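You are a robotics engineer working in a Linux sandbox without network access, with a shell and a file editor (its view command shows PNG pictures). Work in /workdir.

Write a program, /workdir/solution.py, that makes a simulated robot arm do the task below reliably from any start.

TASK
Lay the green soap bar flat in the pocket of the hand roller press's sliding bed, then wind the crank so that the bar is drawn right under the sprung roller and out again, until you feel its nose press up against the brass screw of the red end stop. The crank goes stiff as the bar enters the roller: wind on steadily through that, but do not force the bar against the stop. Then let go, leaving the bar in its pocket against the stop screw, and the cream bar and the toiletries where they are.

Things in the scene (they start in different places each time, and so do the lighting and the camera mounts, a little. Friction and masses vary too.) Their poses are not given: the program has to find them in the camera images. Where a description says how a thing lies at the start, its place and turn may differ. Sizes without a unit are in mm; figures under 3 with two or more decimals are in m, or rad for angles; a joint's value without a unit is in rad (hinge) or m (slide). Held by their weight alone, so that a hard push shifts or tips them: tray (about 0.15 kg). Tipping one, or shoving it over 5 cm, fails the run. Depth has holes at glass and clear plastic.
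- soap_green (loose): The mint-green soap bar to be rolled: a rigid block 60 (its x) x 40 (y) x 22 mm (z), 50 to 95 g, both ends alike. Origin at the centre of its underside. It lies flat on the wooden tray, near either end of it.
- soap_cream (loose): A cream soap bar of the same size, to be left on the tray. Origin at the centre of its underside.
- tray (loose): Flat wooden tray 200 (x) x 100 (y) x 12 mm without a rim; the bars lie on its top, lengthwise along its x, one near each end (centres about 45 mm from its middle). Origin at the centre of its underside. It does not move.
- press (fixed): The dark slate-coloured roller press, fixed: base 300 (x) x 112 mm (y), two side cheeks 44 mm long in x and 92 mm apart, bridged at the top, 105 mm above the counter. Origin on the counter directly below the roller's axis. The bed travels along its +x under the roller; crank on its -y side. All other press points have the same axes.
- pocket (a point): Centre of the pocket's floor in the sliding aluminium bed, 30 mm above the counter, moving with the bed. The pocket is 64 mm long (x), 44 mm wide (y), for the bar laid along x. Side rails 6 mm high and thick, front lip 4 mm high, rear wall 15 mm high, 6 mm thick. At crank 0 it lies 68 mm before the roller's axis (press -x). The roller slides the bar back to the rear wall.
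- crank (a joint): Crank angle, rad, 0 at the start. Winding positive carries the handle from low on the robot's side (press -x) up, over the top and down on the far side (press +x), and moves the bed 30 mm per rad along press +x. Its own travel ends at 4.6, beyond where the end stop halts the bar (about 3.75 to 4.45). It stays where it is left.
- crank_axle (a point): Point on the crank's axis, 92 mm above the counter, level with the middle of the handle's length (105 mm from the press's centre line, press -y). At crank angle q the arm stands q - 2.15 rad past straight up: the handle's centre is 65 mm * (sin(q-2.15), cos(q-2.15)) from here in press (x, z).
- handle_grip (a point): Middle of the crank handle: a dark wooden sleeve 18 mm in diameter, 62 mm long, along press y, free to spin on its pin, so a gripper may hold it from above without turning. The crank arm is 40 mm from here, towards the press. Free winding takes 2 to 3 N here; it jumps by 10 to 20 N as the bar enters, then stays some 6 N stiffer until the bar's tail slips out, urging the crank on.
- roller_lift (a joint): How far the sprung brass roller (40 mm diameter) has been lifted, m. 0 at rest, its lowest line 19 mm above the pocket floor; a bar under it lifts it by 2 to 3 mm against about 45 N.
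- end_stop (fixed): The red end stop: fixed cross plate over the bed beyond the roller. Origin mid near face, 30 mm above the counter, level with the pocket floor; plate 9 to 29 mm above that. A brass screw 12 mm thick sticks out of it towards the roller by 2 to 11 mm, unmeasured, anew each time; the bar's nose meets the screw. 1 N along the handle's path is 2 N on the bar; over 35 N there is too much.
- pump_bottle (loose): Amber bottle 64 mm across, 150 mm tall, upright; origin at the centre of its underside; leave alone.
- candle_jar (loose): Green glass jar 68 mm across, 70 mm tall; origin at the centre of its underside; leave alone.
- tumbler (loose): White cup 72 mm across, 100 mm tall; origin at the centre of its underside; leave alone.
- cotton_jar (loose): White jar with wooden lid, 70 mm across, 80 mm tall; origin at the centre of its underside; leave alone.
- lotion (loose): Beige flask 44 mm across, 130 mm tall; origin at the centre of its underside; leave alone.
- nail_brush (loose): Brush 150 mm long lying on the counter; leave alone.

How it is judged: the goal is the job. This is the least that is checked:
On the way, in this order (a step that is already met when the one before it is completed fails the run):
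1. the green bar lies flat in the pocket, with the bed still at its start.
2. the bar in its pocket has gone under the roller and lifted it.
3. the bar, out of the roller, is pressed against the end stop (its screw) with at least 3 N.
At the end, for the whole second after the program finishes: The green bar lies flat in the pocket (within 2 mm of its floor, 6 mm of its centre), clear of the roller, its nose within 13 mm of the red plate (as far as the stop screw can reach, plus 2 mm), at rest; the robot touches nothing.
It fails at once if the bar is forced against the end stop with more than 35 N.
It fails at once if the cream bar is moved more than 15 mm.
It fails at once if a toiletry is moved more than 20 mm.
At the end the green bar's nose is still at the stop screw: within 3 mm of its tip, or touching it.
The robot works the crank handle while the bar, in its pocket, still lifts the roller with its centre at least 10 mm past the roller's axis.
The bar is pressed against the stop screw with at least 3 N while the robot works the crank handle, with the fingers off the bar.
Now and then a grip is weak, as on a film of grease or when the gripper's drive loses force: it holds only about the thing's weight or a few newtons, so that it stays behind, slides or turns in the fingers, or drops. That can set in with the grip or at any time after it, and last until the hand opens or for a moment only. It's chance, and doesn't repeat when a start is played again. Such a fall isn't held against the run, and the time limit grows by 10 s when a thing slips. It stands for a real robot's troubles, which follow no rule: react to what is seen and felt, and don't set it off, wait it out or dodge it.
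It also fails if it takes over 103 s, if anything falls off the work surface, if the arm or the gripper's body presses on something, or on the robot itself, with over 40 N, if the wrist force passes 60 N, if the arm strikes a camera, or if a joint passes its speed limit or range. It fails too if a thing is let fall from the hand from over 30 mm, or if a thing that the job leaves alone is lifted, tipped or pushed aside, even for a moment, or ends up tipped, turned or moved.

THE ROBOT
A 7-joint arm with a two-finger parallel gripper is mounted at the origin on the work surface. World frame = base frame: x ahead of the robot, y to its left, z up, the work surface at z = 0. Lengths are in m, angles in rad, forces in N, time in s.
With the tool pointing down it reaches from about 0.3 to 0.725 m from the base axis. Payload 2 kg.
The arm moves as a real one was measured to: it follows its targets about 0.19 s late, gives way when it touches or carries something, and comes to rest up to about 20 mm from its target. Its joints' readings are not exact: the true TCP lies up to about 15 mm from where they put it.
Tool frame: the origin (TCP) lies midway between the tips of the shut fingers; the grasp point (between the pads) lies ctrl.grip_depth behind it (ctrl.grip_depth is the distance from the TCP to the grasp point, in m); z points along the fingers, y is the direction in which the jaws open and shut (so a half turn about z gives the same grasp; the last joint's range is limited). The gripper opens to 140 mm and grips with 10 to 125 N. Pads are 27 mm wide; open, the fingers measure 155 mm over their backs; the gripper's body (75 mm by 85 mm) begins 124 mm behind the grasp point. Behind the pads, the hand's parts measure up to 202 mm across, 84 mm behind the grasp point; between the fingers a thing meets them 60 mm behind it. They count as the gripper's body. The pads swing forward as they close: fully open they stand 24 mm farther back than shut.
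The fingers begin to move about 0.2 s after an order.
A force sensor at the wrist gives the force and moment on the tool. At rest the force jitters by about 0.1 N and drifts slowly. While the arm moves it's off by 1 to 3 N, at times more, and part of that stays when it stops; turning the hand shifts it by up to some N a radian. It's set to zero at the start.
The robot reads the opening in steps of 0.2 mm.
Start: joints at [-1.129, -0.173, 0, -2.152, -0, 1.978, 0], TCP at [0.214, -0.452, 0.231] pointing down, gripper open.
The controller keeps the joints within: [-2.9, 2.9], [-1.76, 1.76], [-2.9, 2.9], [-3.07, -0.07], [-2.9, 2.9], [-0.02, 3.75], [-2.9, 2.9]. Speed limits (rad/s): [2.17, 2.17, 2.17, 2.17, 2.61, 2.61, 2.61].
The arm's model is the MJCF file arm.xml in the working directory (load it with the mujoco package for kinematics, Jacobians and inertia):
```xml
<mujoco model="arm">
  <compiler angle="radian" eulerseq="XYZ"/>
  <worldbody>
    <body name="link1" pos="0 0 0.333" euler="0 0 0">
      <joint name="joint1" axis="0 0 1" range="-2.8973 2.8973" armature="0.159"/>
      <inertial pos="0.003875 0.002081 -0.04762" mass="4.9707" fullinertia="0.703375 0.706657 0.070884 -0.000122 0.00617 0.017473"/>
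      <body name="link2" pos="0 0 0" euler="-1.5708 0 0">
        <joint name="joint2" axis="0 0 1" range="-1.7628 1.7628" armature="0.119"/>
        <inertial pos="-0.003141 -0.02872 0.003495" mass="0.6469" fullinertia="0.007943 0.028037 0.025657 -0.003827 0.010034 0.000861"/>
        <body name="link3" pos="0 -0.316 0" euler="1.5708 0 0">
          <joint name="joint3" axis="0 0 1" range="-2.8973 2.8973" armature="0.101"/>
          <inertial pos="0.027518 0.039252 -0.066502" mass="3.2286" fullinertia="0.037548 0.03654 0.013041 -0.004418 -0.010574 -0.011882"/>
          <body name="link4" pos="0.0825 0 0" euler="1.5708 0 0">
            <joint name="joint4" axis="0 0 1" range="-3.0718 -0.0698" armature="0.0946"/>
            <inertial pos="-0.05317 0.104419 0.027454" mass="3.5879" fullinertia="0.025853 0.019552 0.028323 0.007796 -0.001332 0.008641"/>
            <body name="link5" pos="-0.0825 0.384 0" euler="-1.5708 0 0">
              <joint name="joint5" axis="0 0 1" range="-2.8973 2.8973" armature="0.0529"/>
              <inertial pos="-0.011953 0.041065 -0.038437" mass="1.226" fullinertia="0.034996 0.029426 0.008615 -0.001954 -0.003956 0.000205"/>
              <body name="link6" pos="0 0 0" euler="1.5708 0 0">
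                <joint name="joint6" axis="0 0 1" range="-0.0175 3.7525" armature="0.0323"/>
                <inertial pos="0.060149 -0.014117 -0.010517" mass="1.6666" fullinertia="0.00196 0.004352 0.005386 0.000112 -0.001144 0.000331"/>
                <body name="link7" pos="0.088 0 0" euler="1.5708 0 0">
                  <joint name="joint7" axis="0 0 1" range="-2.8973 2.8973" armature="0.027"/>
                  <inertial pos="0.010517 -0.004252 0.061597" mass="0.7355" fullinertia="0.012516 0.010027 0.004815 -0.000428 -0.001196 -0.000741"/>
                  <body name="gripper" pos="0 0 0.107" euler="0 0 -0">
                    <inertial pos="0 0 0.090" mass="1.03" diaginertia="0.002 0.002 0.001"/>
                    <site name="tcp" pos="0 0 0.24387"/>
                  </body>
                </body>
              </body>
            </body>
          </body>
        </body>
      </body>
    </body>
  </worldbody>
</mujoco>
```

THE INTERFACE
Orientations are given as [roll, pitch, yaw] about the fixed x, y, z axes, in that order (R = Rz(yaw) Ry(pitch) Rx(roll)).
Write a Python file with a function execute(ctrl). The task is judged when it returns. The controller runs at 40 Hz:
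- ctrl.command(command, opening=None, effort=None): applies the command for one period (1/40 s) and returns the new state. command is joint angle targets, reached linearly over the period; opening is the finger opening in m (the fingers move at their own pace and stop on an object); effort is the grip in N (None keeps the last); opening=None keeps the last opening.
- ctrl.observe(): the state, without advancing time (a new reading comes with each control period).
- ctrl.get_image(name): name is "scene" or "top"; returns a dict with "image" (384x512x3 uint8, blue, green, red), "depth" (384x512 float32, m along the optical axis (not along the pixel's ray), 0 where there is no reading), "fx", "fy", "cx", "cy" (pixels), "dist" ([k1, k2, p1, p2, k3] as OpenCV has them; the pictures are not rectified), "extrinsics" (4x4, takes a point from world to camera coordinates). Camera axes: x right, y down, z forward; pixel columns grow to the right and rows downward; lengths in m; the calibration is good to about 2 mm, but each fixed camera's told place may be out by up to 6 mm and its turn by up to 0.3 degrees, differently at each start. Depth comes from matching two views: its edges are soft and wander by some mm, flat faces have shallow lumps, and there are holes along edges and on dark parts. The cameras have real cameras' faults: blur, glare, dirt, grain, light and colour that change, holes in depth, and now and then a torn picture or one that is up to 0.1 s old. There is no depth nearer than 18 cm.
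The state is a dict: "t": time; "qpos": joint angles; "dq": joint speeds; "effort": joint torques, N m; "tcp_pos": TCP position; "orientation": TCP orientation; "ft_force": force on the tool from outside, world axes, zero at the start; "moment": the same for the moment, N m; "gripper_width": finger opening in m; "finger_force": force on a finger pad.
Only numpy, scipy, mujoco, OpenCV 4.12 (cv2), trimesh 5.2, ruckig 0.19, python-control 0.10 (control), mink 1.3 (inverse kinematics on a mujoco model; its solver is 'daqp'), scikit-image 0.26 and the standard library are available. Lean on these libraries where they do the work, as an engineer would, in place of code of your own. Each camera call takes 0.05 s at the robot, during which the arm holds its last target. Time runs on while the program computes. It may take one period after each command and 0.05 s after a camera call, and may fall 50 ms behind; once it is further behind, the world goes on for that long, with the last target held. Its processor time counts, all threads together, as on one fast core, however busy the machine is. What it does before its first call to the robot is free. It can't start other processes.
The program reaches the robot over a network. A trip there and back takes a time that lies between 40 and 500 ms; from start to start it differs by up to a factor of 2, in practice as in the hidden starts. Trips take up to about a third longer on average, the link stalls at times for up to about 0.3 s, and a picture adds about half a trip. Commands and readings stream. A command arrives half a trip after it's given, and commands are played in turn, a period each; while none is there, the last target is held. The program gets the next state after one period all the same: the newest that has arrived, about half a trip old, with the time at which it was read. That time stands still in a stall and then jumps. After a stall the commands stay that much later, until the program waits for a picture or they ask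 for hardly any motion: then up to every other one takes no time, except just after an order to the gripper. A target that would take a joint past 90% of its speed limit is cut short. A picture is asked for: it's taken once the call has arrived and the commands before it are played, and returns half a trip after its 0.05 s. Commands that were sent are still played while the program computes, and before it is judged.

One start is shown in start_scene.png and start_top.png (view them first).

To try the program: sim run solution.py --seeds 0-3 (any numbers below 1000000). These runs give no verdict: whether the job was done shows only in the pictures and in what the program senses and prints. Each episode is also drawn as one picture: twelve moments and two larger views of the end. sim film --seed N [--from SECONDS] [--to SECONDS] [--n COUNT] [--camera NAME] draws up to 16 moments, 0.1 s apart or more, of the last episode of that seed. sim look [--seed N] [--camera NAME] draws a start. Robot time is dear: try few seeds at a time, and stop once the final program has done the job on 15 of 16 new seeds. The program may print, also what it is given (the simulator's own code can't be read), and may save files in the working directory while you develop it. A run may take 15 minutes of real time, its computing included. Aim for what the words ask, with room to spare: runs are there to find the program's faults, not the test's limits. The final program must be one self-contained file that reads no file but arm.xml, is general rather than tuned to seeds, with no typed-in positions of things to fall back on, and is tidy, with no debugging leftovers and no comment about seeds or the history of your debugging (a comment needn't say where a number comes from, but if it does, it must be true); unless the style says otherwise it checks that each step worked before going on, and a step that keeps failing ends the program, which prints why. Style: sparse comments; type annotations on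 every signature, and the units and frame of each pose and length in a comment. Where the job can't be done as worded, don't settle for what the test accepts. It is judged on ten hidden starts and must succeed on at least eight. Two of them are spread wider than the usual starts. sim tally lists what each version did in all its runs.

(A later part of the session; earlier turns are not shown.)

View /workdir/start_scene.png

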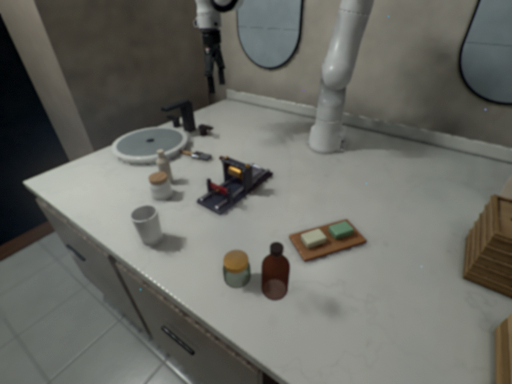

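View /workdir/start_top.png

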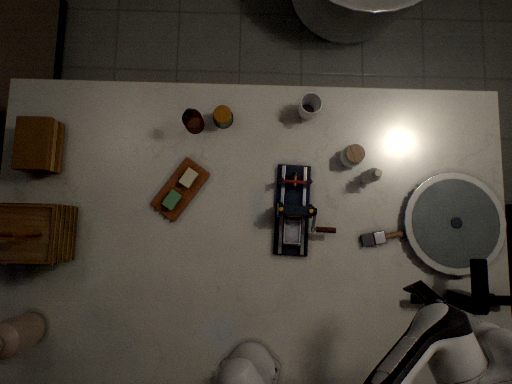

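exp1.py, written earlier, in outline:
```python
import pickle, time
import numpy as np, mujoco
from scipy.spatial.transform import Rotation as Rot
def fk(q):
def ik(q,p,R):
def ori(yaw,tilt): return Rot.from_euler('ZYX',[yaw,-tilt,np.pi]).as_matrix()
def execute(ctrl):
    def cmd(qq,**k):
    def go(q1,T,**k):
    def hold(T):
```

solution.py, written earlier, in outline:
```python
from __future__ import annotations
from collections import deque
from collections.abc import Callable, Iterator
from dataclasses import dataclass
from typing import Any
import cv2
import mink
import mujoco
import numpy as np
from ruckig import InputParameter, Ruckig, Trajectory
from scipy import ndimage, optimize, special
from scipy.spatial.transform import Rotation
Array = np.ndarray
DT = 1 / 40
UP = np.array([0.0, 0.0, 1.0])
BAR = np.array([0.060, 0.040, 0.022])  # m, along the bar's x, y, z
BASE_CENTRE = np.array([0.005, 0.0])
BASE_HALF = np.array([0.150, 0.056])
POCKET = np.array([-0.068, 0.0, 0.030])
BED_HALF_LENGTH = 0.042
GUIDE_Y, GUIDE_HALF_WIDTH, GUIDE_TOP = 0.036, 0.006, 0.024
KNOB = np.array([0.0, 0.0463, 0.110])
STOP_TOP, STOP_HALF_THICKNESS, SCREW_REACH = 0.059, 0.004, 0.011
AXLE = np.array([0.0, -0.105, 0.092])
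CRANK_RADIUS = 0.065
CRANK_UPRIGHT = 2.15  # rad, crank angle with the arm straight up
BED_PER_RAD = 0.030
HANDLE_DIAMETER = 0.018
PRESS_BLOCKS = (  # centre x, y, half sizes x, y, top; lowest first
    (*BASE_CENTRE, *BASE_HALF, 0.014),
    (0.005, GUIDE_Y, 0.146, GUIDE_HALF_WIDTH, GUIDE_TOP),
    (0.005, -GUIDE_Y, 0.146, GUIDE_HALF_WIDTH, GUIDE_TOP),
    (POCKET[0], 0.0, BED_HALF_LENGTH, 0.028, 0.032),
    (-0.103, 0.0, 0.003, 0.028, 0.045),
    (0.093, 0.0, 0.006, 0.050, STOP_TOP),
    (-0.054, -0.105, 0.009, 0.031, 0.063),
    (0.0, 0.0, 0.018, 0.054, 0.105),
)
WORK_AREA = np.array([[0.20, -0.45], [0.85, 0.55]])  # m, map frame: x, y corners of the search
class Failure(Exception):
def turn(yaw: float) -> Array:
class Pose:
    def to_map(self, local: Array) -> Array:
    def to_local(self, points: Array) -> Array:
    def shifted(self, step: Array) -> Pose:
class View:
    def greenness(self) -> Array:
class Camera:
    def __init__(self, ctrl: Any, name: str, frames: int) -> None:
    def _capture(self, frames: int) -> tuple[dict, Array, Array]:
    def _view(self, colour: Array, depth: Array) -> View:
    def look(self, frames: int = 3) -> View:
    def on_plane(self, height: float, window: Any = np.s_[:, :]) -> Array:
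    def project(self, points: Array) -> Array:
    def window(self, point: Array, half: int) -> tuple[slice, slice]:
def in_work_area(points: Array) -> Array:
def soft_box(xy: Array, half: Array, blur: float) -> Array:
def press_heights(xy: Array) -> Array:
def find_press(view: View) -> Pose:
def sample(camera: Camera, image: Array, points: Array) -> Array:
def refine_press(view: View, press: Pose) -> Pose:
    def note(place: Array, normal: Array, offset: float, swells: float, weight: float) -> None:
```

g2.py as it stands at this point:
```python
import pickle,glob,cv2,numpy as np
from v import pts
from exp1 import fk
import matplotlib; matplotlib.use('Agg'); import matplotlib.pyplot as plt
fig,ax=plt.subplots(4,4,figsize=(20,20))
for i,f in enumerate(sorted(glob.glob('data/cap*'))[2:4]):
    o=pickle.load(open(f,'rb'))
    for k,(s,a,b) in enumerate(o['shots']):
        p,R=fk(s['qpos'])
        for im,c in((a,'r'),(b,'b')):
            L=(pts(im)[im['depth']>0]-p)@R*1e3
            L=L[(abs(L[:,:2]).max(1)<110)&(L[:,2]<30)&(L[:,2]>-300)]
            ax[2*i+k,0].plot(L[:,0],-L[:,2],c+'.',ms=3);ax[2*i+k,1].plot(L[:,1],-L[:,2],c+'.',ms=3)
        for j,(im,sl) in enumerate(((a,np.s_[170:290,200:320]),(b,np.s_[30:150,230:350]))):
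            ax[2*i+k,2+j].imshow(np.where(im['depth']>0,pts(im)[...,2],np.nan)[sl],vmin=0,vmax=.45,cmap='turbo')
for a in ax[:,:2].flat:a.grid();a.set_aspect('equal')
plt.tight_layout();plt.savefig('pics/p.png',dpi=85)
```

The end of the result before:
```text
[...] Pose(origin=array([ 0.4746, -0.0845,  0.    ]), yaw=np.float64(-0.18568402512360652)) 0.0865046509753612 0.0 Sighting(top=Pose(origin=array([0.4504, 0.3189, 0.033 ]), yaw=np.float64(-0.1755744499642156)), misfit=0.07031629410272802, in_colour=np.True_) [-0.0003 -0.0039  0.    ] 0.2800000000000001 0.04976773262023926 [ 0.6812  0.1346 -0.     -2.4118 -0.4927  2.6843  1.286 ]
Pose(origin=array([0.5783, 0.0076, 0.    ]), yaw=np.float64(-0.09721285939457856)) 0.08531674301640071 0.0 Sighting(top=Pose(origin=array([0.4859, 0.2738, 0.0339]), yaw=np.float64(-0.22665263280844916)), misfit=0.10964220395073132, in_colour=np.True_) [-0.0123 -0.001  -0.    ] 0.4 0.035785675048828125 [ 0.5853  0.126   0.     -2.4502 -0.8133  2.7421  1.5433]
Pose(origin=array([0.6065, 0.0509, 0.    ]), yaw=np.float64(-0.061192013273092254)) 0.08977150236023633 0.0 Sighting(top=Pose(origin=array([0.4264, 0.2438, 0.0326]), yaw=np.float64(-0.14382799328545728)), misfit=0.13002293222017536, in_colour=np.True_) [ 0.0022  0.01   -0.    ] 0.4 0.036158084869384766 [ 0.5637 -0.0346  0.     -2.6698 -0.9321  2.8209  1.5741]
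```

```bash
cd /workdir; time sim run dev.py --seeds 1; cat > pl.py <<'E'
import pickle,glob,sys,numpy as np
import matplotlib; matplotlib.use('Agg'); import matplotlib.pyplot as plt
from exp1 import fk
from scipy.spatial.transform import Rotation as Ro
f=sorted(glob.glob('data/run*'))[int(sys.argv[1]) if len(sys.argv)>1 else -1]
L=pickle.load(open(f,'rb'))['log']
t=np.array([l[2]['t'] for l in L]);ref=[fk(l[1]) for l in L];pr=np.array([r[0] for r in ref]);pm=np.array([l[2]['tcp_pos'] for l in L])
er=np.array([Ro.from_matrix(fk(l[2]['qpos'])[1]@r[1].T).as_rotvec() for l,r in zip(L,ref)])
fig,ax=plt.subplots(6,1,figsize=(22,17),sharex=True)
ax[0].plot(t,pm[:,2]*1e3,t,pr[:,2]*1e3,t,[l[2]['gripper_width']*1e3 for l in L],t,[l[2]['finger_force'] for l in L]);ax[0].set_ylim(0,170)
ax[1].plot(t,(pm-pr)*1e3);ax[1].set_ylim(-8,8);ax[2].plot(t,er);ax[2].set_ylim(-.03,.03)
ax[3].plot(t,[l[2]['ft_force'] for l in L])
D=np.array([l[3] if l[3] else [np.nan]*7 for l in L]);ax[4].plot(t,D[:,:2]);ax[4].plot(t,(D[:,4:]-D[np.isfinite(D[:,0]).argmax(),4:])*1e3);ax[5].plot(t,D[:,2:4])
if len(sys.argv)>2:ax[0].set_xlim(float(sys.argv[2]),float(sys.argv[3]))
for a in ax:a.grid()
plt.tight_layout();plt.savefig('pics/p.png',dpi=88)
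E
python pl.py
```

View /workdir/pics/p.png

```text
seed 1: ran (51.21 s, 0.68 s of it while the program computed)
  peaks (forces smoothed over 0.04 s; joint_speed as a share of its limit): {'wrist_N': 21.57, 'joint_speed': 0.48}
  printed:
      0.0 s  bar at [-0.084  0.286  0.034] -0.03 lean 0.40 press Pose(origin=array([ 0.61886672, -0.04977734,  0.        ]), yaw=np.float64(0.18112713664258653))
      5.3 s  arm less map [ 4.5 -7.8  4.1] mm
      9.5 s  surface felt +0.9 mm from where it was seen
     15.3 s  bar [1.2 9.6] mm from the pocket, misfit 0.14 True
     16.9 s  bar [-1.2 -0.3] mm from the pocket, misfit 0.13 True
     21.5 s  bar set down [ 0.9 -0.   1.7] mm
     25.1 s  bar lies [-0.1  0.4] yaw 0.024 plane [-0.0567  0.0689  0.0508] 0.18
     44.1 s  stop felt at 4.02 rad, with 8.7 N on the handle
     49.1 s  nose 7.1 mm from the red plate at 86.0, crank 4.08
     49.1 s  done
    data/run_1799224569.48.pkl
seed 1 drawn, picture: /workdir/pics/film_6_1.png
1 run

real	1m9.040s
user	0m0.050s
sys	0m0.004s
```

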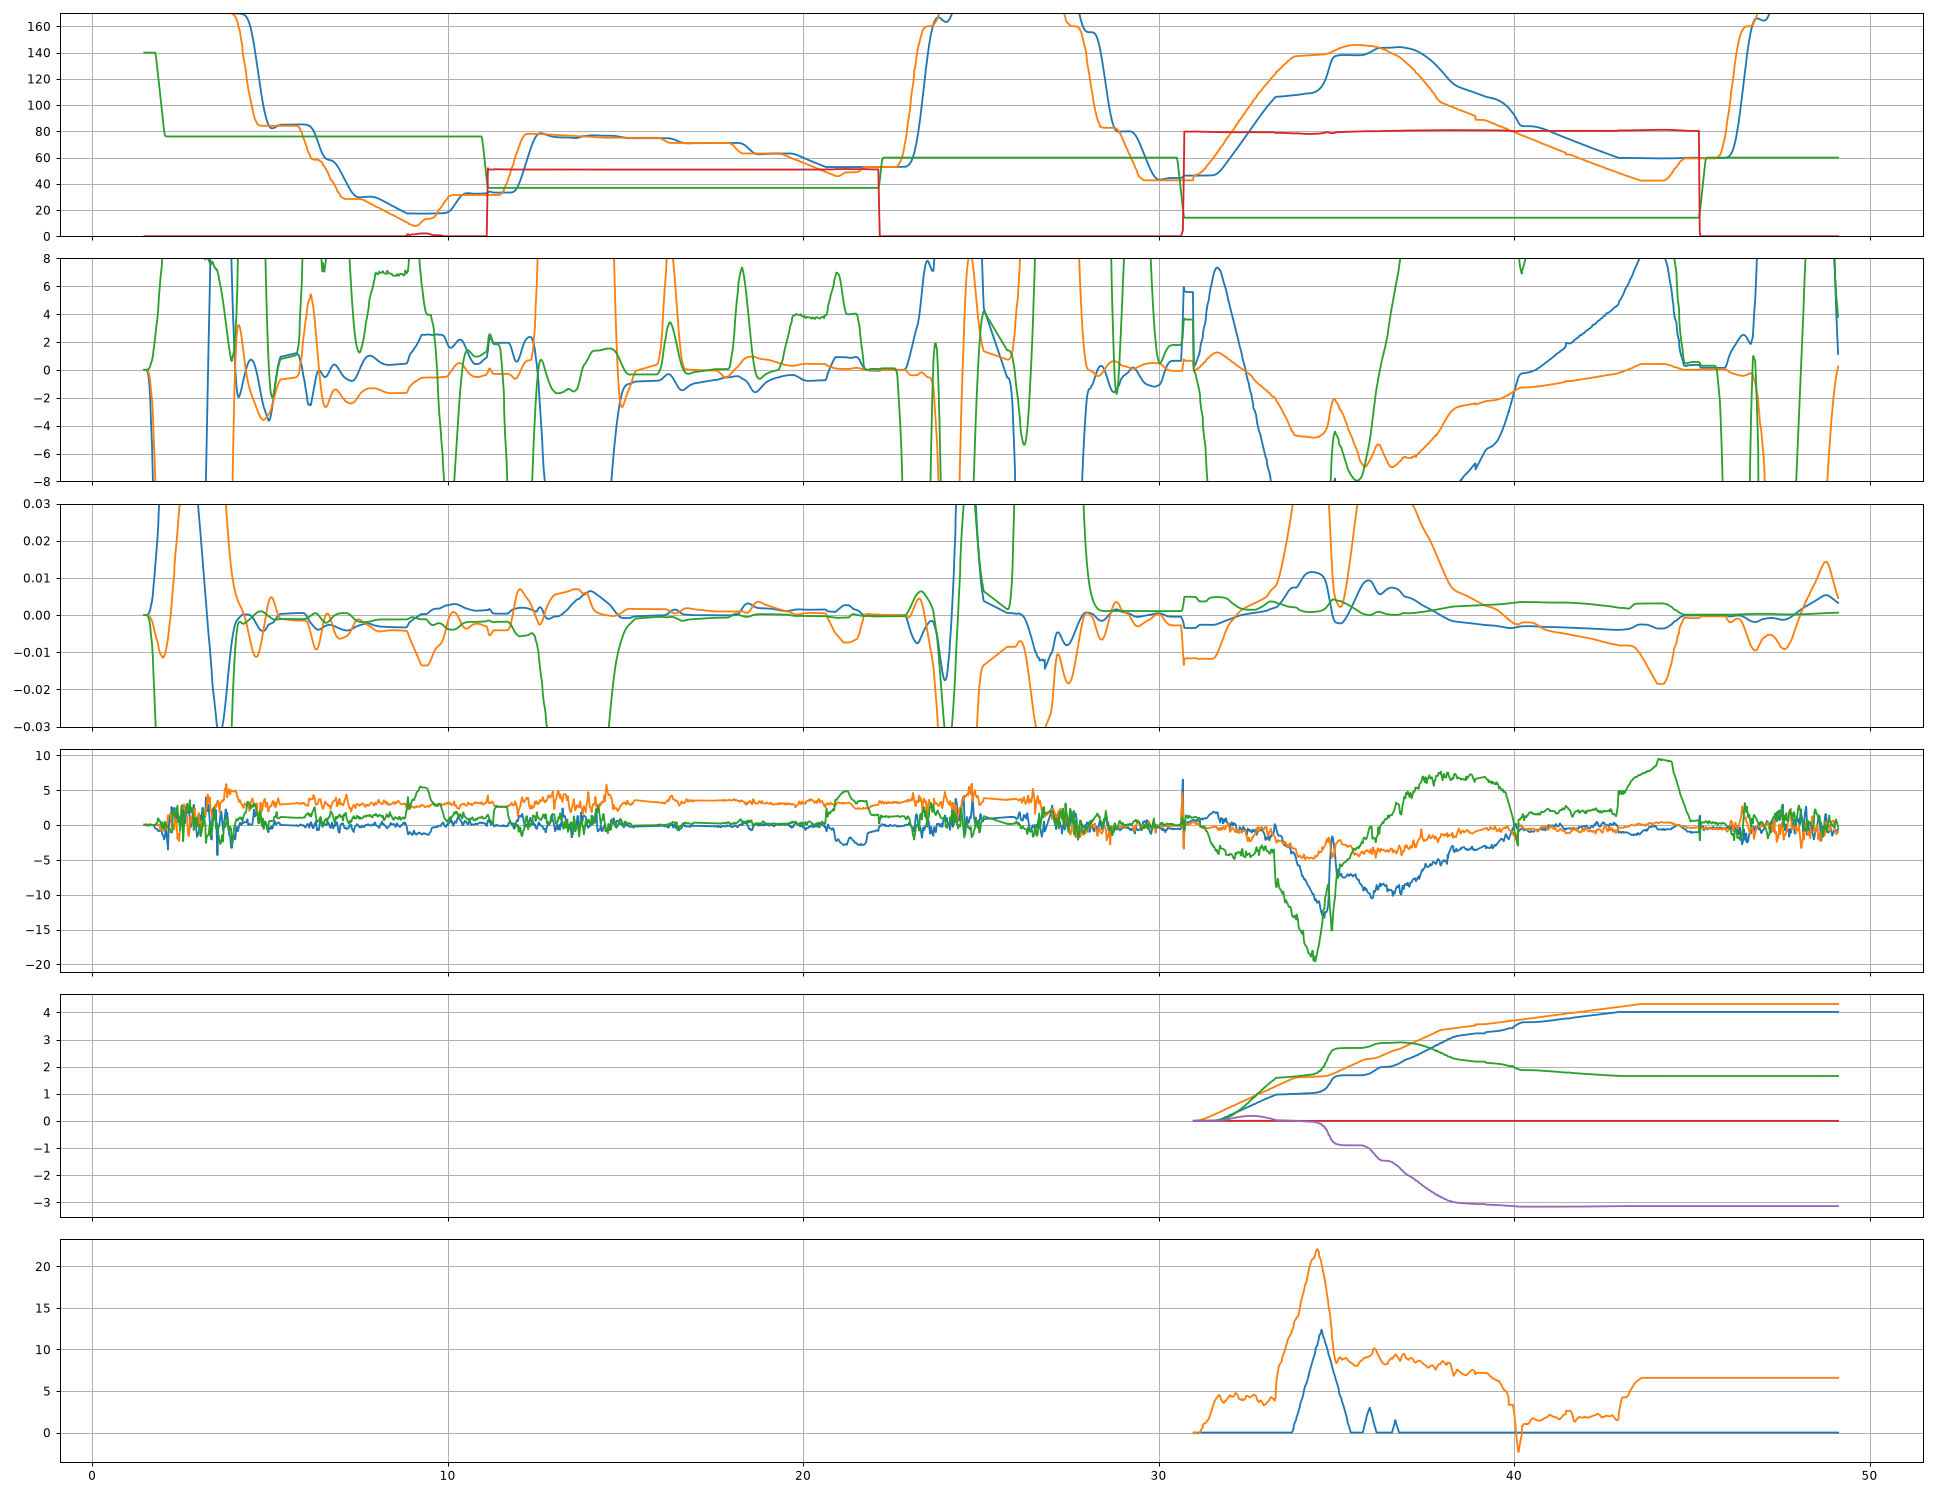

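View /workdir/pics/film_6_1.png

```bash
cd /workdir; cat > im.py <<'E'
import pickle,glob,sys
from solution import *
rows=[]
for k in sys.argv[1:]:
    I=pickle.load(open(sorted(glob.glob('data/run*'))[int(k)],'rb'))['ims']
    class C:
        def __init__(s,l):s.l=list(l)
        def get_image(s,n):return s.l.pop(0)
    T=[i[2] for i in I if i[0]=='top']
    top=Camera(C(T),'top',3);p=find_press(top.first);row=[]
    while len(top.ctrl.l)>=3 and len(row)<8:
        v=top.look();w=top.window(p.to_map([-.015,0,.05]),42);w=(w[0],slice(w[1].start+15,w[1].stop-15))
        row.append(cv2.resize(v.colour[w].clip(0,255).astype('u1'),None,fx=4.5,fy=4.5,interpolation=cv2.INTER_CUBIC))
    rows.append(np.hstack(row+[row[0]*0]*(8-len(row))))
cv2.imwrite('pics/m.png',np.vstack(rows))
E
python im.py -1
```

View /workdir/pics/m.png

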